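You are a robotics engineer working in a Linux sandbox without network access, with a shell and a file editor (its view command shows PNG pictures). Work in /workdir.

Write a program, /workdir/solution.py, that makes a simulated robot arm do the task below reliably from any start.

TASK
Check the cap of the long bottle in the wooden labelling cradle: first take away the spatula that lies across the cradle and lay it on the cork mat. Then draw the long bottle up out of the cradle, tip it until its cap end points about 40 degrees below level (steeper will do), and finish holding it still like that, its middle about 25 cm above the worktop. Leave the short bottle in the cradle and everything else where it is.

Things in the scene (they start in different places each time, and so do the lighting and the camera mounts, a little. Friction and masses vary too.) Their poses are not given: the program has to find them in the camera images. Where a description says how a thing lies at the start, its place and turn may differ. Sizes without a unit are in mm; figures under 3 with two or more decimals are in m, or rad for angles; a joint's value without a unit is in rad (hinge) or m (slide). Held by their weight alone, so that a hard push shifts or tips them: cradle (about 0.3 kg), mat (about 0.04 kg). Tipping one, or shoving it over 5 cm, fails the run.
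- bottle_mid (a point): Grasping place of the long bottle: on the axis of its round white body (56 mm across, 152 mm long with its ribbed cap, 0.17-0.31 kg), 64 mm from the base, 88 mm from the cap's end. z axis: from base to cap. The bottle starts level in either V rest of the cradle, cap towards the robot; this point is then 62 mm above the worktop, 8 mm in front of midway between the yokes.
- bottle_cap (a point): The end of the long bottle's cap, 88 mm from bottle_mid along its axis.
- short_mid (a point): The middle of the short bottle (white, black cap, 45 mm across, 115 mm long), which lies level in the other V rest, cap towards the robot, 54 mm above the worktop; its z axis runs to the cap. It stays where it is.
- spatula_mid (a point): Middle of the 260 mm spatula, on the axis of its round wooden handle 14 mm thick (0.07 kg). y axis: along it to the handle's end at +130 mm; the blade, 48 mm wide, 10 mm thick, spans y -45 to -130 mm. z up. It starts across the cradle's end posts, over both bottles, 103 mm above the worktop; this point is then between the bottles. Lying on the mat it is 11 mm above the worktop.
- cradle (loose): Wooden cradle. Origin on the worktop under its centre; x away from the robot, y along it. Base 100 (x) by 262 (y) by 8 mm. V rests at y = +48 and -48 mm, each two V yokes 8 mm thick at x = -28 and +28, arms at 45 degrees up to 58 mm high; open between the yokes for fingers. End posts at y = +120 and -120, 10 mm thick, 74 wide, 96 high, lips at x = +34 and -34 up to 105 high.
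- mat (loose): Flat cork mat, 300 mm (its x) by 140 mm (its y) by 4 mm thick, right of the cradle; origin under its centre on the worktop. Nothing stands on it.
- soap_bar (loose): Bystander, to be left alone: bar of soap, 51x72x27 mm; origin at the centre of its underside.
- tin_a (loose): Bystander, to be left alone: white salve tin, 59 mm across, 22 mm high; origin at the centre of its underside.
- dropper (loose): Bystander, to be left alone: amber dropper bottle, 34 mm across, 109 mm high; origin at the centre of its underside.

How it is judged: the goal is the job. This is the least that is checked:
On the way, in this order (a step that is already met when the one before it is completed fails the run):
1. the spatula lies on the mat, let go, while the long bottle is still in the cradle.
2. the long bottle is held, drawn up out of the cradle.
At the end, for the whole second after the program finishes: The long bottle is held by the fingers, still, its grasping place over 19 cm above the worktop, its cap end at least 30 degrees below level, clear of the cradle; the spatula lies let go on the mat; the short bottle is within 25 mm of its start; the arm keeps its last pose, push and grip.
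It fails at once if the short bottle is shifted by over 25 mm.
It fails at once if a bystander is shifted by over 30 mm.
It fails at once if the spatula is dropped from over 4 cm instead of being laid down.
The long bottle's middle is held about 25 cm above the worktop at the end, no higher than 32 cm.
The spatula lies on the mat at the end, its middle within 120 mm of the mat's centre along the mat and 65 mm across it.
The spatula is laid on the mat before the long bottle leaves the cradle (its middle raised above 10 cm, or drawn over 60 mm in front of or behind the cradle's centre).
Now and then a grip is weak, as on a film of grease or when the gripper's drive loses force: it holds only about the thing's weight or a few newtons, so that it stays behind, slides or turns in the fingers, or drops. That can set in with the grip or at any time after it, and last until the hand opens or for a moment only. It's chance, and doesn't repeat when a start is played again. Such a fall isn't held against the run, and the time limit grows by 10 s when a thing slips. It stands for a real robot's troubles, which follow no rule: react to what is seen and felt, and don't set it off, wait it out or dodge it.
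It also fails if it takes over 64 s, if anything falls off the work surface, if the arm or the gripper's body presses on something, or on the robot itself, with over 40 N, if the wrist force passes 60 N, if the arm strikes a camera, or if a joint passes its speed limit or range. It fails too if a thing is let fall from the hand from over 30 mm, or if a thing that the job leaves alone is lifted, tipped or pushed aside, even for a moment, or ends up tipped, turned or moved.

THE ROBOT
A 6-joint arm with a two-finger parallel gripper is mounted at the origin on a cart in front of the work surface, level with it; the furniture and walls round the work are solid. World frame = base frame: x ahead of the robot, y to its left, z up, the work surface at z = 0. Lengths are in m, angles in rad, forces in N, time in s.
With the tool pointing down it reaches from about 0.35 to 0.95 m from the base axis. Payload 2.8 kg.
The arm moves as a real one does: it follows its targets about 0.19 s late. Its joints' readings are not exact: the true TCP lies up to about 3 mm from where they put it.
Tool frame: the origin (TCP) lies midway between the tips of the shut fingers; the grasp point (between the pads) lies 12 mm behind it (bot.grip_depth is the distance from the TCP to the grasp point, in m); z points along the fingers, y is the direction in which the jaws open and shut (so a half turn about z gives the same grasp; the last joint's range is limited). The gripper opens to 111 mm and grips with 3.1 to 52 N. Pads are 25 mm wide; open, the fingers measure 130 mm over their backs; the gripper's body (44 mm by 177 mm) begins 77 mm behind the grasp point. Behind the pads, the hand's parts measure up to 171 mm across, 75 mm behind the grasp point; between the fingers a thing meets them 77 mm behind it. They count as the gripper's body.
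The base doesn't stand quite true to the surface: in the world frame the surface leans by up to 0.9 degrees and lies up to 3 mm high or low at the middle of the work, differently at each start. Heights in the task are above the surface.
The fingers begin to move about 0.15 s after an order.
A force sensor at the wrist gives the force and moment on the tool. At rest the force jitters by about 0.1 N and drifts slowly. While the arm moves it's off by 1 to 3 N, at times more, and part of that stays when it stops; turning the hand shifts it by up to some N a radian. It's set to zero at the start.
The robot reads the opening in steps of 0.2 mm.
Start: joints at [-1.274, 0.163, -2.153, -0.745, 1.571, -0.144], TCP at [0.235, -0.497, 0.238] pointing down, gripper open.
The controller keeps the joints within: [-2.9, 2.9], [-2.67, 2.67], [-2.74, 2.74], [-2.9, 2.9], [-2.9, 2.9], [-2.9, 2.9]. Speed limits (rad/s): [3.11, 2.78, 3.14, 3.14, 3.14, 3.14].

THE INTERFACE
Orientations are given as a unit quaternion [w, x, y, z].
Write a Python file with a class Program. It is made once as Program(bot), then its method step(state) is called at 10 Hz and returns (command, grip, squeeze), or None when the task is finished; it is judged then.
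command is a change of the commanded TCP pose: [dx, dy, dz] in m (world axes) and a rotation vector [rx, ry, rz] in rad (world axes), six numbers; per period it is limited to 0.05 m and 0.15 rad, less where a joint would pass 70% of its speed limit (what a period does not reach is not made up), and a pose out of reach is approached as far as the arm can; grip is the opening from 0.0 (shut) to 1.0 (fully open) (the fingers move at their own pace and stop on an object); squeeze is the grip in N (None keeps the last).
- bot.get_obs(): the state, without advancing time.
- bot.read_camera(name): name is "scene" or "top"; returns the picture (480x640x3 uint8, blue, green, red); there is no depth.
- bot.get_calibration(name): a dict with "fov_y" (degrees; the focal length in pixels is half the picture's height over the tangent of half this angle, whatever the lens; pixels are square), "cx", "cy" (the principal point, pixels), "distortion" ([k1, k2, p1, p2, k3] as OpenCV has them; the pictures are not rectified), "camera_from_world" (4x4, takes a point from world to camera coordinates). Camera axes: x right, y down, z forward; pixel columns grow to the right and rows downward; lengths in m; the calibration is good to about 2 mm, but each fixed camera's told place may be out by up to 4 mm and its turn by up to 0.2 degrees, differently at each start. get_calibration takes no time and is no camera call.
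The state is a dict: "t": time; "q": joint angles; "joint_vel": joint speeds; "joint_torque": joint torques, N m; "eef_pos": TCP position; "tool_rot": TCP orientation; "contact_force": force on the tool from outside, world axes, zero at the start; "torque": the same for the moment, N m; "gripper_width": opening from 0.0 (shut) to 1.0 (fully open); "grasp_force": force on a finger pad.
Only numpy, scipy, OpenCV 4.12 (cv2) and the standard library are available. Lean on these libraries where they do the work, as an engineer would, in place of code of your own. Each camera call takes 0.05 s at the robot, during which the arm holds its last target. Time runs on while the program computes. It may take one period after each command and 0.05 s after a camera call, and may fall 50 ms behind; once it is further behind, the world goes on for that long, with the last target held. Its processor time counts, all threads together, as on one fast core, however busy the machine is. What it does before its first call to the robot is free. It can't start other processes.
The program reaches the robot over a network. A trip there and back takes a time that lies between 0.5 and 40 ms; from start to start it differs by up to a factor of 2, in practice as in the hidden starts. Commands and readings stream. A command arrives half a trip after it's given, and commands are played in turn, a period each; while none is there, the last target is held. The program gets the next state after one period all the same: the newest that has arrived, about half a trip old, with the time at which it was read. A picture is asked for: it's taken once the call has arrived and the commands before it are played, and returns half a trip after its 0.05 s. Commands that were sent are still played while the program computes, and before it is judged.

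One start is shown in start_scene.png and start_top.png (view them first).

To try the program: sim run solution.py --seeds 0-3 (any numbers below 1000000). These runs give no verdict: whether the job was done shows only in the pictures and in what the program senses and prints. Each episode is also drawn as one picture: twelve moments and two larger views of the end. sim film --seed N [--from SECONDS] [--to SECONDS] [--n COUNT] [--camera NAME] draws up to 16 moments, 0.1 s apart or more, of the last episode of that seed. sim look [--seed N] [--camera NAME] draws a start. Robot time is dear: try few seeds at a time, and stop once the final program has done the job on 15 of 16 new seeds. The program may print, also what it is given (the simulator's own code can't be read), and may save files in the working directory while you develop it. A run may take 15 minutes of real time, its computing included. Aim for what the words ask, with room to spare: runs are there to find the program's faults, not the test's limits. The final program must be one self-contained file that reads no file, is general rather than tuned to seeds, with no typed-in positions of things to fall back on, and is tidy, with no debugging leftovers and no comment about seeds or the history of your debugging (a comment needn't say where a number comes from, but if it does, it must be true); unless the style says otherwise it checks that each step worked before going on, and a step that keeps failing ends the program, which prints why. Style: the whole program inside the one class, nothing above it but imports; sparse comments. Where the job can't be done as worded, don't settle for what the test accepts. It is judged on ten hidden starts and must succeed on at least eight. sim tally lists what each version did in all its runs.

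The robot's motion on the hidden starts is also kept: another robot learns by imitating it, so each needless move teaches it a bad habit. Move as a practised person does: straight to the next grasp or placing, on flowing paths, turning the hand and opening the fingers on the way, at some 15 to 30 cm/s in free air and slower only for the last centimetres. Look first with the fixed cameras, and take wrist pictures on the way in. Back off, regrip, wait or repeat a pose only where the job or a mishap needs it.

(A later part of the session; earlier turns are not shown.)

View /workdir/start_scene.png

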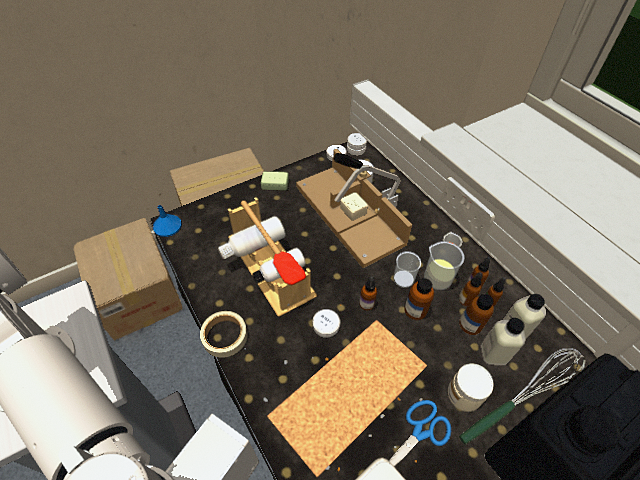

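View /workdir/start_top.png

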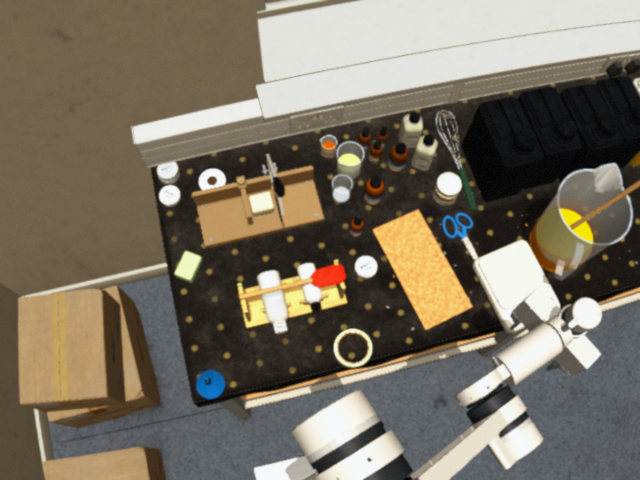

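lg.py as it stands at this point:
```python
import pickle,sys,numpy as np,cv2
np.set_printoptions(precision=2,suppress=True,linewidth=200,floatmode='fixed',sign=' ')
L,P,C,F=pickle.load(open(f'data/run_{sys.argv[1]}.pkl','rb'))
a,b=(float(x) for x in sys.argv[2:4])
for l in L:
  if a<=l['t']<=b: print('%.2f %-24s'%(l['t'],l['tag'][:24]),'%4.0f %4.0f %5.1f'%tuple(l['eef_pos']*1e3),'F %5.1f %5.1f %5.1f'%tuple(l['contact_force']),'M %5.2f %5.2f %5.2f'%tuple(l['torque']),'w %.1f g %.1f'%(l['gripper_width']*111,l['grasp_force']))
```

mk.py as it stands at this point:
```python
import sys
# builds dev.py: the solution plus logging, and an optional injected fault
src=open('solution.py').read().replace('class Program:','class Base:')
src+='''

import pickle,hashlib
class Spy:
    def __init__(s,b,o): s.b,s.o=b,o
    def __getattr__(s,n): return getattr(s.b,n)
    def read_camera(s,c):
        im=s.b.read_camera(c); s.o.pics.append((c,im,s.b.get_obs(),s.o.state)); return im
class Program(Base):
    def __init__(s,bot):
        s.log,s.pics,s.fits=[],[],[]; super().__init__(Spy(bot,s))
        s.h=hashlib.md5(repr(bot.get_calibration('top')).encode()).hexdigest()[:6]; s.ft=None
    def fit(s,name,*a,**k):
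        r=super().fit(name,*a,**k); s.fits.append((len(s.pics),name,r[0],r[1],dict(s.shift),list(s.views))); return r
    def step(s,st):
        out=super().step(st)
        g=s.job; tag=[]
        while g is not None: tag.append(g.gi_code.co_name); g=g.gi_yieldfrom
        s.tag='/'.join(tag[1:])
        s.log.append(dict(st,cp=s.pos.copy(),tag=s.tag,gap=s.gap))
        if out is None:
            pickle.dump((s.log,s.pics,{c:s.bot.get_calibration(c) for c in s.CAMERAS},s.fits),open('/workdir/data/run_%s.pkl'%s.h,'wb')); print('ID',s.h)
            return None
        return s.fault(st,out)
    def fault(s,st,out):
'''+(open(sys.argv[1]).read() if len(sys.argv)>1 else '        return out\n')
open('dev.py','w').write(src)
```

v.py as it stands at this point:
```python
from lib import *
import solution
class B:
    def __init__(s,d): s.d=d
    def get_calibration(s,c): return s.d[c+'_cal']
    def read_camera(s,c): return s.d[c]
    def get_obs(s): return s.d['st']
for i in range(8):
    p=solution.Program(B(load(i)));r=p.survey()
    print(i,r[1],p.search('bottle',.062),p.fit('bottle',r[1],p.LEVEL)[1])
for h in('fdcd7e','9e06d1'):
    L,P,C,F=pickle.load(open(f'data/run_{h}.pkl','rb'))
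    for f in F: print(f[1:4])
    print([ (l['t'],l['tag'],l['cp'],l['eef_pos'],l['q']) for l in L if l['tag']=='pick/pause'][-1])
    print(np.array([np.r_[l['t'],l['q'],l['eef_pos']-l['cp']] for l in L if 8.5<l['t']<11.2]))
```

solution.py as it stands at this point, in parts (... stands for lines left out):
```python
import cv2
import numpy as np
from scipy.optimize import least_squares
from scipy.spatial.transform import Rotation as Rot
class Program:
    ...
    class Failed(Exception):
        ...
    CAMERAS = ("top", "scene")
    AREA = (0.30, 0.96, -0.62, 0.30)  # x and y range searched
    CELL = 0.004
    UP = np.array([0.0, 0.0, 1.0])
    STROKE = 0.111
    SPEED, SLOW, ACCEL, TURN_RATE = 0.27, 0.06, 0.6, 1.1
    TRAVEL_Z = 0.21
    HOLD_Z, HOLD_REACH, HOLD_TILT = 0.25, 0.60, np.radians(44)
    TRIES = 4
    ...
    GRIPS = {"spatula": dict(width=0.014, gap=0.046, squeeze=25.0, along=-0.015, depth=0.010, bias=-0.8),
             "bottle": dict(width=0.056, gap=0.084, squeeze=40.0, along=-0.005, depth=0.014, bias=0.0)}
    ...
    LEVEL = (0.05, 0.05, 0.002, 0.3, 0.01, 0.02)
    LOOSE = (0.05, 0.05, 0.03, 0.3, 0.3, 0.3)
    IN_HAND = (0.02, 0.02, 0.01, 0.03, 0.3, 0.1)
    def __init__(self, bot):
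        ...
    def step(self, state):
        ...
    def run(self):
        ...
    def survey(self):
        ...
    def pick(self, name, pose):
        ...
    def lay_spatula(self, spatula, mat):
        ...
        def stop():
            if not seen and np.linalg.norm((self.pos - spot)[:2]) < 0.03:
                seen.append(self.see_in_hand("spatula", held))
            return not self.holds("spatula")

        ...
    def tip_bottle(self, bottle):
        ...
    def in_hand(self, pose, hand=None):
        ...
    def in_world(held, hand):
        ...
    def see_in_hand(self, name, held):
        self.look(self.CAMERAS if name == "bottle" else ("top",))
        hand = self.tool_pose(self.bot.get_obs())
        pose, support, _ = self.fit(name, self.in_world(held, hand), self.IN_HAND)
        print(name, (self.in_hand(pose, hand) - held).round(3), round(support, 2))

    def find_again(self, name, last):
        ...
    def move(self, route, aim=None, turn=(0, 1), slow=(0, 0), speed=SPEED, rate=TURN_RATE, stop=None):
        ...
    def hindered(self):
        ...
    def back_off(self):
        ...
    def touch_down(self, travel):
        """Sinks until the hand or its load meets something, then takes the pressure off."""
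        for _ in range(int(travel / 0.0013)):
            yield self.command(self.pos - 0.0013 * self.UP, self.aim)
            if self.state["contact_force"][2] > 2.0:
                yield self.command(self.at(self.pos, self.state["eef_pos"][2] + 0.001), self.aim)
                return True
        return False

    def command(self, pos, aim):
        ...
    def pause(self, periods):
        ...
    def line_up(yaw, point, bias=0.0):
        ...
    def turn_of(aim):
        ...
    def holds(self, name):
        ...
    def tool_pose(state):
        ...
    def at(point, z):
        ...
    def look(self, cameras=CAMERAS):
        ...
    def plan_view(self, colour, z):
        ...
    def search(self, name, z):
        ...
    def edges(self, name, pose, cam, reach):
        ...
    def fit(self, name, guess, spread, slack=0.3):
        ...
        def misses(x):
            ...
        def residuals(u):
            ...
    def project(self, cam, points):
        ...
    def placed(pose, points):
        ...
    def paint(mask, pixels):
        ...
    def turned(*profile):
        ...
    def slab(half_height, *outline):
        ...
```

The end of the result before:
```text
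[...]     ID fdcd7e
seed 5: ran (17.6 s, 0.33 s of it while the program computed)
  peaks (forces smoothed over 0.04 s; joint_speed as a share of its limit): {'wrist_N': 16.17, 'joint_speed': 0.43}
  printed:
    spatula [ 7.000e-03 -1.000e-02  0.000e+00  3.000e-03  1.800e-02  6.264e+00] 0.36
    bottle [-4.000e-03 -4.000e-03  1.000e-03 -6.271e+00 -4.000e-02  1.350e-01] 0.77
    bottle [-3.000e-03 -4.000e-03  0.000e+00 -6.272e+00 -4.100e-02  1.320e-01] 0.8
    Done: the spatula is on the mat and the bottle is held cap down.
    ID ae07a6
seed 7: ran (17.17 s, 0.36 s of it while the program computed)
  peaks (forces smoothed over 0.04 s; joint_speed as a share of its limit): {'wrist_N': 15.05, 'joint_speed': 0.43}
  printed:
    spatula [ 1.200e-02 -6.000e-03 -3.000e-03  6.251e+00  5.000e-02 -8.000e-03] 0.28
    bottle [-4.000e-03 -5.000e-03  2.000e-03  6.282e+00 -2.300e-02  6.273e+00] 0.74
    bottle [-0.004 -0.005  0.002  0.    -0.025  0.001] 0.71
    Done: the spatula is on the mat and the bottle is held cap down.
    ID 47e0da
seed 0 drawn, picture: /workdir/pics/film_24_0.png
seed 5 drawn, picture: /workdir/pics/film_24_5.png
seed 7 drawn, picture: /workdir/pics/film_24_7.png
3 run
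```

```bash
cd /workdir; cat > ov.py <<'E'
# overlay logged fits on the pictures they came from: ov.py ID[:first_fit] ...
import pickle,sys,numpy as np,cv2,solution
tiles=[]
for a in sys.argv[1:]:
    h,_,sel=a.partition(':')
    L,P,C,F=pickle.load(open(f'data/run_{h}.pkl','rb'))
    class B:
        def get_calibration(s,c): return C[c]
    p=solution.Program(B())
    best={}
    for f in F[3:]:
        k=(f[0],f[1])
        if k not in best or f[3]>best[k][3]: best[k]=f
    fs=list(best.values())
    if sel: fs=[fs[int(i)] for i in sel.split(',')]
    for n,name,pose,sup,shift,cams in fs:
        p.shift=shift
        for c,im,st,_ in P[n-len(cams):n]:
            S=3;im=cv2.resize(cv2.remap(im,*p.lens[c],1),None,fx=S,fy=S,interpolation=2)
            for _,pts in p.shapes[name]:
                cv2.polylines(im,[cv2.convexHull(np.rint((p.project(c,p.placed(pose,pts))+.5)*S).astype(np.int32))],True,(0,255,0),1)
            u,v=p.project(c,pose[None,:3])[0]*S
            t=cv2.getRectSubPix(im,(480,480),(float(u),float(v)));cv2.putText(t,'%s %.1fs %.2f'%(h,st['t'],sup),(5,20),0,.6,(0,255,255),2);tiles.append(t)
while len(tiles)%4: tiles.append(tiles[0]*0)
cv2.imwrite('pics/o.png',np.vstack([np.hstack(tiles[i:i+4]) for i in range(0,len(tiles),4)]))
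E
python3 ov.py fdcd7e:0,1 ae07a6:0,1 47e0da:0,1; python3 lg.py fdcd7e 3 9.2
```

View /workdir/pics/o.png

```text
3.07 pick/move                 536  -25 182.5 F   0.4   1.6   1.1 M  0.05 -0.06  0.00 w 46.0 g 0.0
3.17 pick/move                 542  -16 163.0 F  -0.5   0.4  -1.1 M  0.03 -0.03 -0.00 w 46.0 g 0.0
3.27 pick/move                 547  -13 145.1 F   1.1  -0.0   0.9 M  0.02 -0.04 -0.01 w 46.0 g 0.0
3.37 pick/move                 547  -12 129.8 F  -0.1  -1.3  -0.6 M -0.01 -0.00  0.00 w 46.0 g 0.0
3.47 pick/move                 547  -12 119.9 F  -0.2   0.2  -0.2 M  0.00  0.02  0.01 w 46.0 g 0.0
3.57 pick/move                 548  -12 113.1 F   0.2  -1.1  -0.0 M  0.00 -0.00  0.00 w 46.0 g 0.0
3.67 pick/pause                548  -12 106.0 F  -0.2  -0.2  -0.3 M -0.01  0.00 -0.00 w 46.0 g 0.0
3.77 pick/pause                547  -12  99.2 F   0.3  -0.4   0.1 M  0.01 -0.01 -0.01 w 46.0 g 0.0
3.87 pick/pause                546  -12  95.1 F   0.4  -0.1  -0.5 M  0.00  0.01 -0.02 w 46.0 g 0.0
3.97 pick/pause                546  -12  94.2 F  -0.1  -0.0  -0.3 M  0.00 -0.00 -0.00 w 45.1 g 0.0
4.07 pick/pause                547  -12  94.5 F  -0.0   0.2   0.5 M  0.01 -0.02  0.00 w 35.6 g 0.0
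4.17 pick/pause                547  -12  94.5 F  -0.2  -0.0   0.0 M  0.01  0.01  0.01 w 23.7 g 0.0
4.27 lay_spatula/move          547  -12  94.6 F   0.3   0.1  -0.3 M  0.03 -0.02 -0.00 w 13.0 g 24.9
4.37 lay_spatula/move          547  -12  94.5 F  -1.9   0.5   6.6 M  0.08  0.37  0.01 w 13.0 g 24.9
4.47 lay_spatula/move          547  -12  94.5 F  -1.1   0.3   4.2 M  0.05  0.18  0.01 w 13.0 g 24.9
4.57 lay_spatula/move          546  -12  94.6 F   1.0   0.1  -0.8 M -0.03 -0.08  0.01 w 13.0 g 24.9
4.67 lay_spatula/move          543  -11  99.2 F   0.2  -1.2  -2.4 M  0.04 -0.00 -0.00 w 13.0 g 24.9
4.77 lay_spatula/move          541  -11 110.9 F  -1.4  -1.7  -1.2 M  0.02  0.01 -0.00 w 13.0 g 24.9
4.87 lay_spatula/move          541  -11 128.5 F   0.7  -0.9  -1.0 M  0.02 -0.01 -0.01 w 13.0 g 24.9
4.97 lay_spatula/move          543  -13 150.8 F   0.8   0.6  -0.2 M  0.08 -0.01 -0.01 w 13.0 g 24.9
5.07 lay_spatula/move          545  -22 174.5 F   0.6  -0.7  -2.8 M  0.08  0.00 -0.01 w 13.0 g 24.9
5.17 lay_spatula/move          547  -38 192.5 F  -1.2  -2.7  -2.3 M  0.03  0.01 -0.02 w 13.0 g 24.9
5.27 lay_spatula/move          549  -56 201.6 F   1.3  -2.2  -0.3 M -0.00 -0.00 -0.00 w 13.0 g 24.9
5.37 lay_spatula/move          549  -73 205.0 F  -0.6  -0.1  -0.6 M  0.03  0.01  0.02 w 13.0 g 24.9
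5.47 lay_spatula/move          551  -88 208.1 F  -1.2  -0.3  -0.7 M  0.02  0.01  0.01 w 13.0 g 24.9
5.57 lay_spatula/move          552 -103 211.2 F  -1.1  -1.1   0.8 M  0.02  0.01  0.01 w 13.0 g 24.9
5.67 lay_spatula/move          554 -116 211.8 F   1.3   0.4   0.7 M  0.03  0.01  0.01 w 13.0 g 24.9
5.77 lay_spatula/move          555 -130 211.5 F   1.0  -1.1  -0.4 M  0.01  0.01  0.00 w 13.0 g 24.9
5.87 lay_spatula/move          556 -142 211.4 F   0.2  -1.6  -0.6 M  0.02 -0.00  0.01 w 13.0 g 24.9
5.97 lay_spatula/move          557 -155 211.4 F   1.7   0.1   1.5 M  0.01  0.02  0.01 w 13.0 g 24.9
6.07 lay_spatula/move          558 -168 211.4 F  -0.5   1.5   0.1 M  0.04  0.03 -0.00 w 13.0 g 24.9
6.17 lay_spatula/move          559 -181 211.6 F  -1.5  -0.6   0.4 M  0.02  0.02  0.01 w 13.0 g 24.9
6.27 lay_spatula/move          560 -194 211.6 F  -2.5  -0.9  -0.6 M  0.01  0.05  0.01 w 13.0 g 24.9
6.37 lay_spatula/move          562 -208 211.6 F  -1.4  -0.7  -1.1 M  0.02  0.01  0.01 w 13.0 g 24.9
6.47 lay_spatula/move          563 -223 210.8 F  -2.0  -0.8  -0.7 M  0.03  0.05  0.03 w 13.0 g 24.9
6.57 lay_spatula/move          565 -240 207.4 F  -2.5  -1.8  -0.6 M  0.02  0.02  0.01 w 13.0 g 24.9
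6.74 lay_spatula/move          565 -269 189.4 F  -0.7  -1.1  -0.3 M -0.06  0.05  0.01 w 13.0 g 24.9
6.84 lay_spatula/move          567 -280 178.5 F   0.3  -0.9   1.1 M -0.01  0.05 -0.00 w 13.0 g 24.9
6.94 lay_spatula/move          568 -289 161.6 F  -0.8  -0.0   0.6 M -0.02  0.04 -0.00 w 13.0 g 24.9
7.04 lay_spatula/move          571 -296 139.0 F  -0.7  -1.3   0.4 M -0.03  0.05 -0.01 w 13.0 g 24.9
7.14 lay_spatula/move          573 -300 114.1 F  -0.9   0.5   2.0 M -0.01  0.01  0.00 w 13.0 g 24.9
7.24 lay_spatula/move          573 -300  87.8 F  -0.3   0.7  -2.3 M -0.01  0.03  0.00 w 13.0 g 24.9
7.34 lay_spatula/move          572 -300  64.0 F   1.5  -1.0  -0.7 M -0.00  0.05 -0.01 w 13.0 g 24.9
7.44 lay_spatula/move          571 -299  44.7 F  -1.5   1.5  -1.8 M -0.01  0.03  0.02 w 13.0 g 24.9
7.54 lay_spatula/move          570 -299  30.9 F  -0.2   0.9  -1.5 M -0.01  0.04  0.01 w 13.0 g 24.9
7.64 lay_spatula/touch_down    569 -299  22.1 F  -0.8  -0.4  -1.2 M -0.01  0.02  0.02 w 13.0 g 24.9
7.74 lay_spatula/touch_down    569 -299  15.6 F  -1.2   0.3  -1.0 M -0.04  0.06  0.01 w 13.0 g 24.9
7.84 lay_spatula/touch_down    569 -300  12.5 F  -0.3  -0.0  -0.5 M -0.02  0.02 -0.00 w 13.0 g 24.9
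7.94 lay_spatula/touch_down    570 -301  11.0 F  -0.7   0.2  -0.4 M -0.01  0.02  0.01 w 13.0 g 24.9
8.04 lay_spatula/touch_down    571 -301   9.8 F  -0.8   0.1  -0.8 M -0.01  0.02  0.00 w 13.0 g 24.9
8.14 lay_spatula/touch_down    571 -301   8.4 F  -0.9  -0.2  -0.4 M -0.01  0.03  0.02 w 13.0 g 24.9
8.24 lay_spatula/touch_down    571 -301   6.8 F  -0.7  -0.1  -0.2 M  0.01  0.03  0.01 w 13.0 g 24.9
8.34 lay_spatula/touch_down    571 -301   5.3 F  -1.0  -0.5   0.3 M -0.02  0.03  0.01 w 13.0 g 24.9
8.44 lay_spatula/touch_down    571 -302   4.3 F  -4.0   1.4   9.5 M  0.41  0.64  0.02 w 13.0 g 29.8
8.54 lay_spatula/pause         572 -302   4.2 F  -4.5   2.6  15.3 M  0.65  0.90  0.01 w 13.0 g 32.7
8.64 lay_spatula/pause         572 -302   4.2 F  -4.9   2.5  15.1 M  0.62  0.92  0.01 w 13.0 g 32.6
8.74 lay_spatula/pause         572 -302   4.2 F  -0.0  -4.0  10.8 M -0.65 -0.02  0.01 w 13.9 g 5.3
8.84 pick/move                 572 -302   4.3 F  -0.1  -4.2  11.9 M -0.64 -0.03 -0.00 w 23.4 g 6.0
8.94 pick/move                 572 -302   4.3 F   0.2  -4.5  13.0 M -0.60 -0.04 -0.00 w 35.2 g 6.5
9.04 pick/move                 572 -302   4.6 F  -0.7  -0.4   0.5 M -0.03 -0.00  0.01 w 40.2 g 0.1
9.14 pick/move                 572 -302   7.0 F  -0.3  -0.0  -0.3 M -0.00  0.02  0.01 w 50.4 g 0.0
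```

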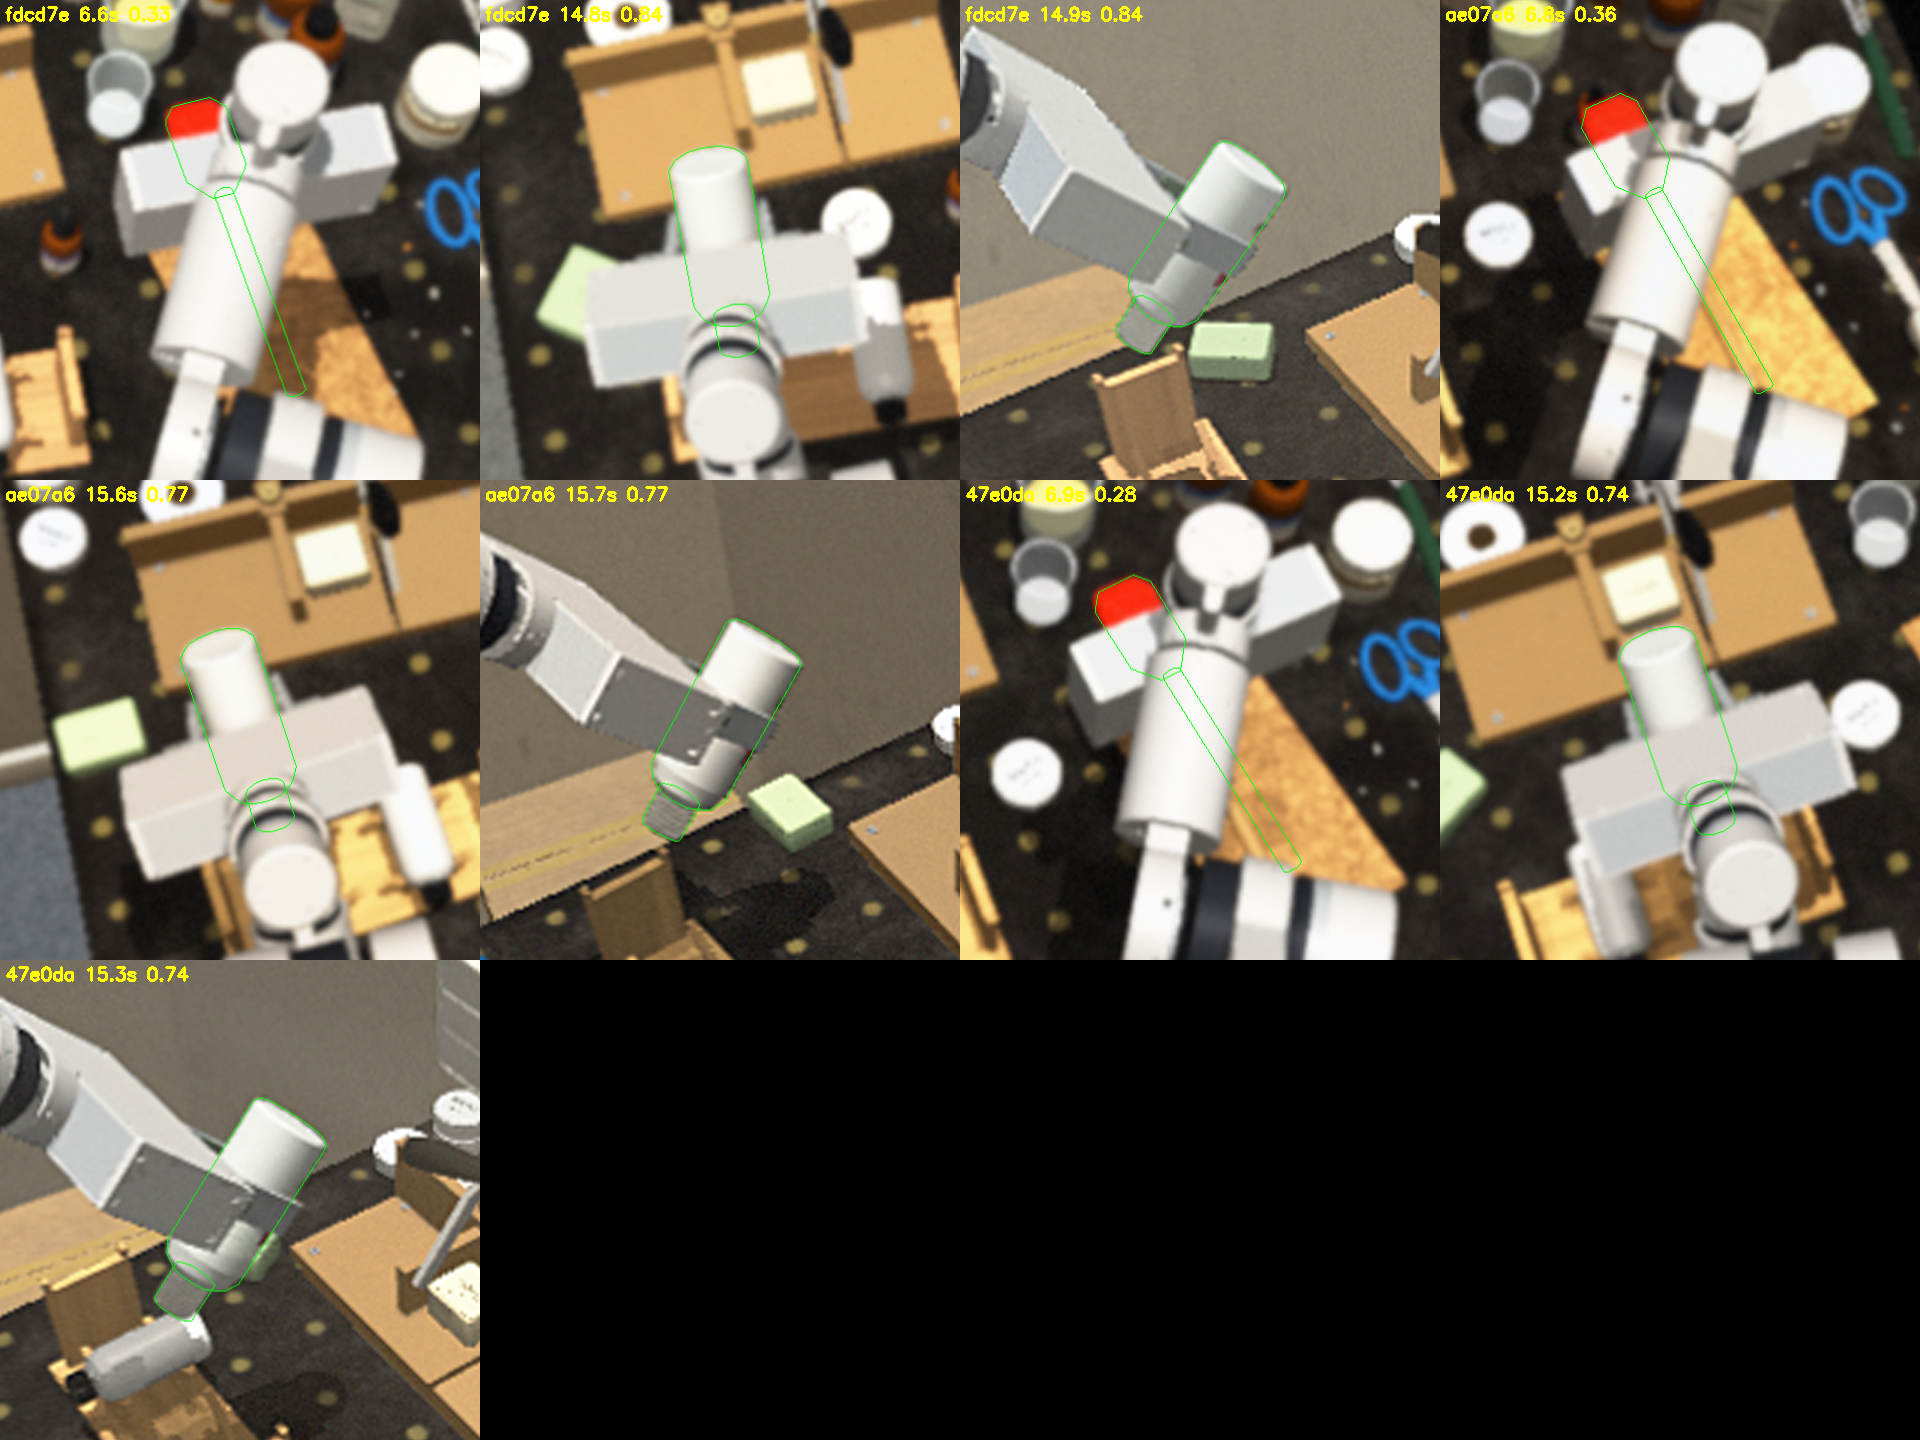

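```bash
cd /workdir; python3 - <<'E'
s=open('solution.py').read()
s=s.replace('''            if not seen and np.linalg.norm((self.pos - spot)[:2]) < 0.03:''','''            if len(seen) < 2 and np.linalg.norm((self.pos - spot)[:2]) < (0.12, 0.03)[len(seen)]:''')
s=s.replace('''self.CAMERAS if name == "bottle" else ("top",)''','')
s=s.replace('''(self.in_hand(pose, hand) - held).round(3)''','''" ".join("%.3f" % v for v in (self.in_hand(pose, hand) - held + 1) % (2 * np.pi) - 1)''')
s=s.replace('''self.state["eef_pos"][2] + 0.001)''','''self.state["eef_pos"][2] + 0.003)''')
open('solution.py','w').write(s)
E
python3 mk.py; sim run dev.py --seeds 12-21 | grep -v drawn
```

```text
seed 12: ran (17.22 s, 0.37 s of it while the program computed)
  peaks (forces smoothed over 0.04 s; joint_speed as a share of its limit): {'wrist_N': 15.91, 'joint_speed': 0.44}
  printed:
    spatula 0.003 -0.013 0.002 0.009 0.041 0.114 0.44
    spatula 0.007 -0.010 -0.014 -0.005 0.020 0.052 0.48
    bottle -0.004 -0.003 0.003 0.003 -0.030 -0.013 0.6
    bottle -0.004 -0.004 0.003 0.005 -0.027 0.020 0.65
    Done: the spatula is on the mat and the bottle is held cap down.
    ID 5a55bc
seed 13: ran (7.44 s, 0.35 s of it while the program computed)
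  peaks (forces smoothed over 0.04 s; joint_speed as a share of its limit): {'wrist_N': 5.05, 'joint_speed': 0.35}
  printed:
    The spatula slipped at 5.0 s.
    Stopped: lost
    ID 3ebc68
seed 14: ran (16.82 s, 0.36 s of it while the program computed)
  peaks (forces smoothed over 0.04 s; joint_speed as a share of its limit): {'wrist_N': 22.24, 'joint_speed': 0.44}
  printed:
    spatula -0.005 0.001 -0.022 -0.012 0.051 0.038 0.3
    spatula 0.006 -0.014 -0.010 0.100 -0.292 -0.005 0.34
    bottle -0.001 -0.006 0.003 -0.004 -0.058 0.013 0.84
    bottle -0.001 -0.006 0.002 -0.003 -0.066 0.021 0.85
    Done: the spatula is on the mat and the bottle is held cap down.
    ID 81c209
seed 15: ran (17.73 s, 0.39 s of it while the program computed)
  peaks (forces smoothed over 0.04 s; joint_speed as a share of its limit): {'wrist_N': 18.56, 'joint_speed': 0.44}
  printed:
    spatula 0.004 -0.003 -0.013 -0.055 0.150 0.108 0.55
    spatula 0.013 -0.019 -0.006 -0.014 0.045 0.018 0.48
    bottle -0.000 -0.004 0.003 0.006 -0.023 -0.055 0.83
    bottle -0.000 -0.005 0.003 0.006 -0.016 -0.049 0.81
    Done: the spatula is on the mat and the bottle is held cap down.
    ID 788951
seed 16: ran (16.24 s, 0.33 s of it while the program computed)
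  peaks (forces smoothed over 0.04 s; joint_speed as a share of its limit): {'wrist_N': 16.04, 'joint_speed': 0.42}
  printed:
    spatula -0.000 -0.010 -0.002 0.012 0.046 0.104 0.42
    spatula 0.011 -0.012 -0.009 0.002 0.039 0.026 0.48
    bottle -0.005 -0.001 0.001 -0.007 0.007 -0.001 0.63
    bottle -0.005 -0.001 0.001 -0.005 0.005 -0.006 0.63
    Done: the spatula is on the mat and the bottle is held cap down.
    ID bca439
seed 17: ran (16.61 s, 0.37 s of it while the program computed)
  peaks (forces smoothed over 0.04 s; joint_speed as a share of its limit): {'wrist_N': 16.12, 'joint_speed': 0.43}
  printed:
    spatula -0.000 -0.011 -0.005 0.014 0.055 0.073 0.41
    spatula 0.010 -0.014 -0.009 -0.006 0.046 -0.007 0.49
    bottle -0.006 -0.004 -0.001 -0.001 0.000 -0.033 0.53
    bottle -0.006 -0.003 -0.002 -0.004 0.011 -0.029 0.55
    Done: the spatula is on the mat and the bottle is held cap down.
    ID 226248
seed 18: ran (17.6 s, 0.36 s of it while the program computed)
  peaks (forces smoothed over 0.04 s; joint_speed as a share of its limit): {'wrist_N': 21.09, 'joint_speed': 0.44}
  printed:
    spatula 0.006 -0.014 0.002 0.009 0.047 0.115 0.54
    spatula -0.003 -0.013 -0.007 -0.012 0.096 -0.035 0.4
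    bottle -0.003 -0.008 0.002 0.012 -0.035 -0.056 0.84
    bottle -0.003 -0.007 0.001 0.007 -0.036 -0.094 0.83
    Done: the spatula is on the mat and the bottle is held cap down.
    ID 11d6ea
seed 19: ran (17.77 s, 0.36 s of it while the program computed)
  peaks (forces smoothed over 0.04 s; joint_speed as a share of its limit): {'wrist_N': 16.08, 'joint_speed': 0.44}
  printed:
    spatula -0.001 0.008 -0.029 -0.085 0.166 0.089 0.46
    spatula 0.010 -0.017 -0.006 0.012 -0.021 -0.019 0.38
    bottle -0.003 -0.008 0.002 0.007 -0.020 0.040 0.81
    bottle -0.002 -0.008 0.002 0.007 -0.021 -0.018 0.78
    Done: the spatula is on the mat and the bottle is held cap down.
    ID 136ca1
seed 20: ran (16.64 s, 0.35 s of it while the program computed)
  peaks (forces smoothed over 0.04 s; joint_speed as a share of its limit): {'wrist_N': 16.04, 'joint_speed': 0.44}
  printed:
    spatula -0.002 -0.011 0.004 0.014 0.030 0.075 0.55
    spatula 0.004 -0.010 -0.007 -0.020 0.058 0.063 0.41
    bottle -0.001 -0.000 0.004 0.009 -0.034 0.021 0.89
    bottle -0.000 0.000 0.003 0.007 -0.034 0.014 0.89
    Done: the spatula is on the mat and the bottle is held cap down.
    ID 6b694f
seed 21: ran (16.97 s, 0.38 s of it while the program computed)
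  peaks (forces smoothed over 0.04 s; joint_speed as a share of its limit): {'wrist_N': 14.11, 'joint_speed': 0.43}
  printed:
    spatula -0.002 0.009 -0.035 -0.022 0.070 0.076 0.36
    spatula 0.012 -0.006 0.004 0.013 -0.350 -0.001 0.09
    bottle -0.003 -0.008 0.003 0.000 -0.020 0.022 0.57
    bottle -0.003 -0.008 0.002 -0.006 -0.012 -0.030 0.56
    Done: the spatula is on the mat and the bottle is held cap down.
    ID 8d1d51
10 run
```

```bash
cd /workdir; python3 lg.py 3ebc68 3.7 6; python3 ov.py 5a55bc:0,1 81c209:0,1 136ca1:0,1 8d1d51:0,1; cat > st.py <<'E'
import pickle,sys,numpy as np
for h in sys.argv[1:]:
    L,P,C,F=pickle.load(open(f'data/run_{h}.pkl','rb'))
    a=[l for l in L if l['tag']=='lay_spatula/move'];b=[l for l in L if l['tag'].startswith('tip_b')];t=[l for l in L if 'touch' in l['tag']]
    f=lambda a,k,s=1:'%.1f-%.1f'%(min(l[k] for l in a)*s,max(l[k] for l in a)*s) if a else '-'
    pk=max(L,key=lambda l:np.linalg.norm(l['contact_force']))
    print(h,'sp g',f(a,'grasp_force'),'w',f(a,'gripper_width',111),'| bo g',f(b,'grasp_force'),'w',f(b,'gripper_width',111),'| touch z',t and round(t[-1]['eef_pos'][2]*1e3,1),'| peak',pk['tag'],pk['contact_force'].round(0),'shift',np.ravel(list(F[1][4].values())).round(1))
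E
python3 st.py 5a55bc 81c209 788951 bca439 226248 11d6ea 136ca1 6b694f 8d1d51
```

View /workdir/pics/o.png

```text
3.78 pick/move                 608   19 112.7 F   0.7   0.8   0.8 M  0.01 -0.00 -0.02 w 46.0 g 0.0
3.88 pick/pause                608   19 105.3 F   0.1   0.0  -0.3 M  0.01 -0.00 -0.01 w 46.0 g 0.0
3.98 pick/pause                607   19  98.8 F   0.7  -0.5   1.2 M  0.01 -0.00 -0.02 w 46.0 g 0.0
4.08 pick/pause                607   19  94.8 F   0.1   0.0  -0.6 M  0.00 -0.02 -0.00 w 46.0 g 0.0
4.18 pick/pause                607   19  93.9 F   0.3   0.4  -0.1 M  0.01 -0.02 -0.00 w 45.1 g 0.0
4.28 pick/pause                607   19  94.0 F   0.2   0.3   0.3 M  0.02 -0.03 -0.01 w 35.6 g 0.0
4.38 pick/pause                607   19  94.1 F   0.4  -0.1   0.1 M  0.01  0.00 -0.01 w 23.7 g 0.0
4.48 lay_spatula/move          607   19  94.2 F   0.5  -0.2   0.1 M -0.01 -0.03 -0.01 w 13.0 g 25.0
4.58 lay_spatula/move          607   19  94.1 F  -1.0   0.0   5.4 M  0.00  0.24 -0.00 w 13.0 g 25.0
4.68 lay_spatula/move          607   19  94.0 F   0.1   0.5  -0.4 M  0.01  0.01 -0.02 w 13.3 g 10.5
4.78 lay_spatula/move          606   19  93.8 F   0.2   0.1   0.2 M -0.01 -0.05 -0.01 w 13.5 g 3.6
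4.88 lay_spatula/move          604   19  97.6 F   0.4   0.2  -1.3 M -0.01 -0.02 -0.01 w 13.5 g 3.5
4.98 find_again/pause          602   19 109.0 F  -1.0  -0.6  -0.6 M  0.03  0.01  0.00 w 5.5 g 0.0
5.08 find_again/pause          602   19 125.7 F   0.2  -1.3  -0.6 M  0.01  0.00 -0.01 w 0.7 g 0.0
5.18 find_again/pause          604   19 142.8 F   1.2   1.5   2.1 M -0.00 -0.00 -0.02 w 0.4 g 0.0
5.28 find_again/pause          605   19 149.7 F   0.2   0.9   0.6 M  0.01 -0.01 -0.01 w 0.4 g 0.0
5.38 find_again/pause          605   19 149.7 F   0.4   0.1   0.2 M  0.01  0.02 -0.01 w 0.4 g 0.0
5.48 find_again/pause          605   19 149.8 F  -0.0   0.7   0.0 M  0.00 -0.02 -0.01 w 0.4 g 0.0
5.58 find_again/pause          606   19 150.1 F   0.3   0.5   0.1 M -0.01 -0.01 -0.04 w 0.4 g 0.0
5.68 find_again/pause          606   19 150.3 F   0.0   0.1  -0.2 M -0.01 -0.02 -0.02 w 0.4 g 0.0
5.78 find_again/pause          606   19 150.3 F   0.6   0.7  -0.1 M -0.00  0.01 -0.01 w 0.4 g 0.0
5.88 find_again/pause          606   18 150.4 F   0.5   0.6   0.5 M -0.01 -0.02 -0.01 w 0.4 g 0.0
5.98                           606   18 150.5 F   0.2   0.9   0.2 M -0.01 -0.02 -0.00 w 0.4 g 0.0
5a55bc sp g 25.0-25.2 w 13.0-13.0 | bo g 40.0-40.0 w 55.0-55.0 | touch z 5.7 | peak lay_spatula/pause [-5.  4. 15.] shift [0.2 0.3 0.  0.4]
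81c209 sp g 24.7-25.0 w 13.0-13.0 | bo g 40.0-40.0 w 55.0-55.0 | touch z 3.9 | peak lay_spatula/pause [-7.  4. 22.] shift [0.3 0.3 0.1 0.3]
788951 sp g 25.0-25.0 w 13.0-13.0 | bo g 40.0-40.0 w 55.0-55.0 | touch z -2.1 | peak lay_spatula/pause [-6.  4. 18.] shift [-0.3  0.7  0.5  0.9]
bca439 sp g 24.9-24.9 w 13.0-13.0 | bo g 40.0-40.0 w 55.0-55.0 | touch z 7.4 | peak lay_spatula/pause [-5.  4. 16.] shift [ 1.6  0.6  0.1 -1.1]
226248 sp g 24.9-25.0 w 13.0-13.0 | bo g 40.0-40.0 w 55.0-55.0 | touch z 1.1 | peak lay_spatula/pause [-4.  3. 16.] shift [ 0.8  0.9  0.5 -0.5]
11d6ea sp g 25.0-25.2 w 13.0-13.0 | bo g 40.0-40.0 w 55.0-55.0 | touch z 3.4 | peak lay_spatula/pause [-6.  4. 20.] shift [-0.3  0.8  0.7  0.8]
136ca1 sp g 25.0-25.0 w 13.0-13.0 | bo g 40.0-40.0 w 55.0-55.0 | touch z 0.6 | peak lay_spatula/pause [-4.  3. 15.] shift [-0.6 -0.7 -0.4  1.5]
6b694f sp g 25.0-25.2 w 13.0-13.0 | bo g 40.0-40.0 w 54.8-55.0 | touch z 5.6 | peak lay_spatula/pause [-5.  3. 16.] shift [ 1.  -0.1 -0.4 -0.1]
8d1d51 sp g 24.8-24.8 w 13.0-13.0 | bo g 40.0-40.0 w 55.0-55.0 | touch z 7.0 | peak lay_spatula/pause [-4.  3. 14.] shift [ 0.9 -0.5 -0.8 -0.1]
```

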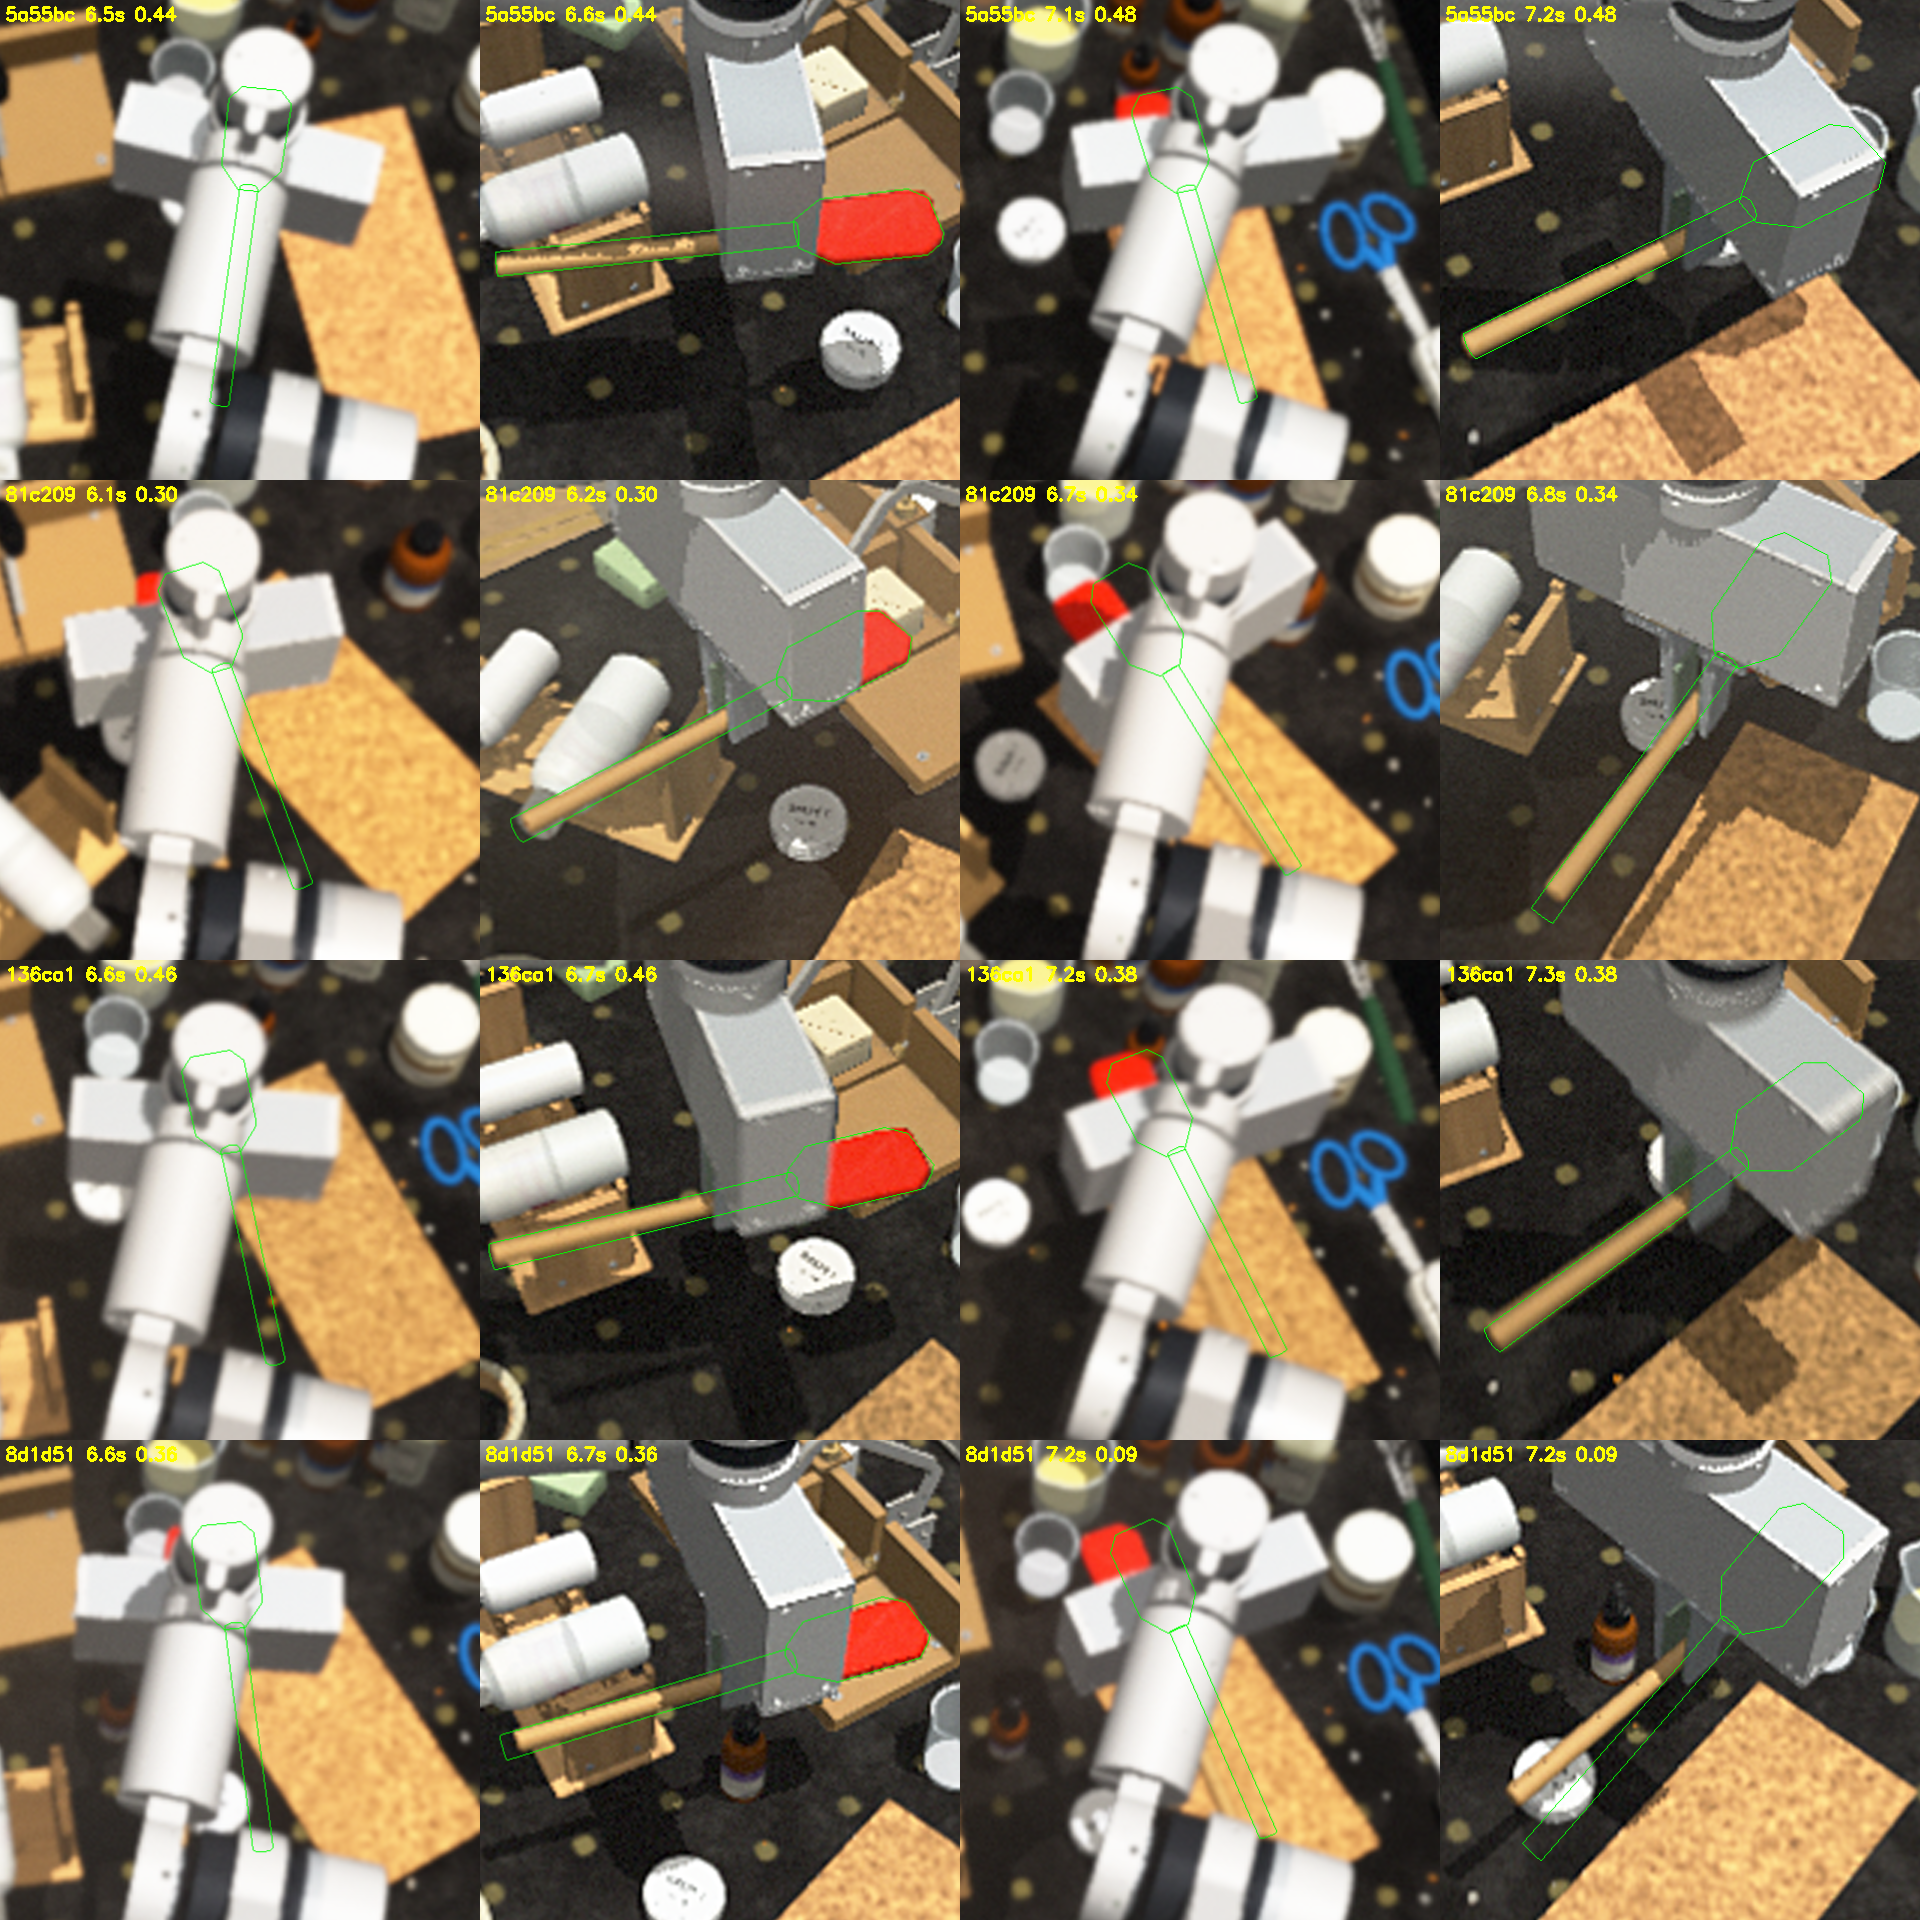

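```bash
cd /workdir; cat > off.py <<'E'
import pickle,sys,numpy as np,cv2,importlib,solution
from scipy.spatial.transform import Rotation as Rot
np.set_printoptions(precision=3,suppress=True,linewidth=200)
def replay(h):
    L,P,C,F=pickle.load(open(f'data/run_{h}.pkl','rb'))
    class B:
        i=0
        def get_calibration(s,c): return C[c]
        def read_camera(s,c):
            while P[s.i][0]!=c: s.i+=1
            s.last=P[s.i]; s.i+=1; return s.last[1]
        def get_obs(s): return s.last[2]
    b=B();b.last=P[0];p=solution.Program(b);p.state=L[0];return p,b,L,P,F
if __name__=='__main__':
  out=[]
  for h in sys.argv[1:]:
    p,b,L,P,F=replay(h);sp,bo,mat=p.survey()
    t=[l for l in L if 'touch' in l['tag']][-1];pos,rot=p.tool_pose(t)
    b.i=len(P)-2;p.look();g=p.search('spatula',.011)
    f,s,_=p.fit('spatula',g,p.LOOSE);r=[rot.inv().apply(f[:3]-pos)[1]*1e3,(f[2]-.011)*1e3]
    V=p.views;p.shift={c:np.zeros(2) for c in V}
    g[2]=t['eef_pos'][2]+.007
    for c in V:
        p.views={c:V[c]};f,_,_=p.fit('spatula',g,(.05,.05,.0002,.3,.01,.02),.01);r.append(rot.inv().apply(f[:3]-pos)[1]*1e3)
    print(h,np.array(r).round(1),round(s,2));out.append(r)
  print(np.mean(out,0),np.std(out,0))
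E
python3 off.py 5a55bc 81c209 788951 bca439 226248 11d6ea 136ca1 6b694f 8d1d51 fdcd7e ae07a6 47e0da; for h in 11d6ea 136ca1 8d1d51; do python3 lg.py $h 11.5 15 | grep -B3 -A4 -m1 tip_b;echo; done
```

```text
5a55bc [29.9  4.9 30.2 33.5] 0.19
81c209 [-32.8  -3.1 -36.5 -31.1] 0.21
788951 [27.3 -0.9 25.9 32.1] 0.18
bca439 [31.2 10.6 36.5 31.4] 0.21
226248 [24.4  4.2 26.2 25.8] 0.2
11d6ea [26.2 -0.2 24.8 31.2] 0.18
136ca1 [24.7  2.8 24.2 28.9] 0.19
6b694f [4.5 4.6 8.2 2.9] 0.68
8d1d51 [-30.1  -5.5 -32.4 -29.9] 0.23
fdcd7e [-42.3  -6.7 -42.  -42.6] 0.24
ae07a6 [ 6.1 16.5 16.  17.6] 0.3
47e0da [15.2  1.2 16.6 16.3] 0.2
[7.036 2.359 8.137 9.67 ] [25.784  6.299 27.016 26.992]
12.94 pick/pause                583   76  48.2 F  -0.1  -0.4   0.2 M -0.01  0.02 -0.01 w 83.6 g 0.0
13.04 pick/pause                584   77  48.4 F   0.2  -0.7   0.4 M  0.00 -0.00 -0.02 w 74.5 g 0.0
13.14 pick/pause                584   76  48.5 F  -0.5  -2.8   0.2 M -0.39  0.09 -0.01 w 62.6 g 0.9
13.24 tip_bottle/move           584   76  48.5 F   0.6  -0.1   0.4 M  0.17 -0.04 -0.03 w 55.0 g 40.0
13.34 tip_bottle/move           584   76  48.3 F  -3.7  -0.1   8.6 M  0.13  0.74 -0.02 w 55.0 g 40.0
13.44 tip_bottle/move           584   76  48.4 F  -3.9   0.1   8.5 M  0.13  0.76 -0.00 w 55.0 g 40.0
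13.54 tip_bottle/move           584   76  48.7 F   0.7  -0.4  -1.3 M  0.07 -0.12  0.02 w 55.0 g 40.0
13.64 tip_bottle/move           582   76  51.4 F  -0.5  -0.1  -2.5 M  0.00 -0.01  0.02 w 55.0 g 40.0

13.08 pick/pause                517  -18  47.4 F  -0.2   0.4  -0.4 M -0.02 -0.01 -0.00 w 83.8 g 0.0
13.18 pick/pause                517  -17  47.8 F   0.5   0.3  -0.1 M -0.00 -0.01 -0.01 w 75.4 g 0.0
13.28 pick/pause                517  -18  48.0 F   0.2  -1.1  -0.4 M -0.29  0.01 -0.02 w 63.7 g 0.8
13.38 tip_bottle/move           517  -18  47.9 F   0.1   1.3   0.1 M  0.19 -0.02 -0.03 w 55.0 g 40.0
13.48 tip_bottle/move           517  -18  47.8 F  -3.1   0.9   7.4 M  0.16  0.62 -0.05 w 55.0 g 40.0
13.58 tip_bottle/move           518  -18  47.8 F  -3.2   1.1   7.9 M  0.15  0.63 -0.05 w 55.0 g 40.0
13.68 tip_bottle/move           517  -18  48.1 F   0.8  -0.1  -2.3 M -0.03 -0.07 -0.00 w 55.0 g 40.0
13.78 tip_bottle/move           515  -17  51.4 F  -0.2   0.9  -3.9 M -0.01 -0.01 -0.01 w 55.0 g 40.0

12.35 pick/pause                569   -9  49.4 F  -0.1   0.1   0.2 M  0.00  0.01  0.00 w 83.1 g 0.0
12.45 pick/pause                569   -9  49.7 F   0.0   0.0   0.1 M -0.00 -0.01 -0.01 w 73.6 g 0.0
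12.55 pick/pause                569   -9  49.8 F   0.2  -0.6  -0.3 M -0.17  0.03 -0.02 w 61.7 g 0.4
12.65 tip_bottle/move           569   -9  49.7 F   0.5  -0.3   1.7 M -0.07 -0.14 -0.04 w 55.0 g 40.0
12.75 tip_bottle/move           569   -9  49.6 F  -2.5  -0.4   7.6 M -0.12  0.58 -0.07 w 55.0 g 40.0
12.85 tip_bottle/move           569   -9  49.5 F  -2.7  -0.5   7.7 M -0.10  0.59 -0.07 w 55.0 g 40.0
12.95 tip_bottle/move           569   -9  49.9 F  -0.1   0.7  -1.7 M  0.00 -0.10 -0.03 w 55.0 g 40.0
13.05 tip_bottle/move           567   -8  53.4 F  -0.5  -0.1  -4.1 M -0.00  0.00  0.02 w 55.0 g 40.0
```

```bash
cd /workdir; sed -i "s/g=p.search('spatula',.011)/g=np.r_[pos+rot.apply([-.015,0,0]),rot.as_euler('ZYX')[0]+np.pi,0,0];g[2]=.011/" off.py; python3 off.py 5a55bc 81c209 788951 bca439 226248 11d6ea 136ca1 6b694f 8d1d51 fdcd7e ae07a6 47e0da
```

```text
5a55bc [0.6 4.2 1.8 0.2] 0.48
81c209 [  3.4 -12.2  -4.9  -3.7] 0.45
788951 [-1.7 -3.7 -2.5 -7.8] 0.47
bca439 [ 3.1 12.7  7.8 -1.1] 0.5
226248 [ 2.5 -4.5 -2.6 -2. ] 0.4
11d6ea [-3.4 -0.3 -4.  -1.8] 0.56
136ca1 [-4.4 -3.2 -4.7 -1. ] 0.55
6b694f [4.5 4.5 8.2 2.9] 0.68
8d1d51 [ -5.  -24.9 -11.6  -0.3] 0.5
fdcd7e [-7.  -9.9 -9.  -5.2] 0.45
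ae07a6 [ -8.  -18.3  -7.3  -6.3] 0.4
47e0da [ -7.6  -9.3 -11.   -5.6] 0.43
[-1.9   -5.406 -3.324 -2.654] [4.403 9.942 6.214 2.975]
```

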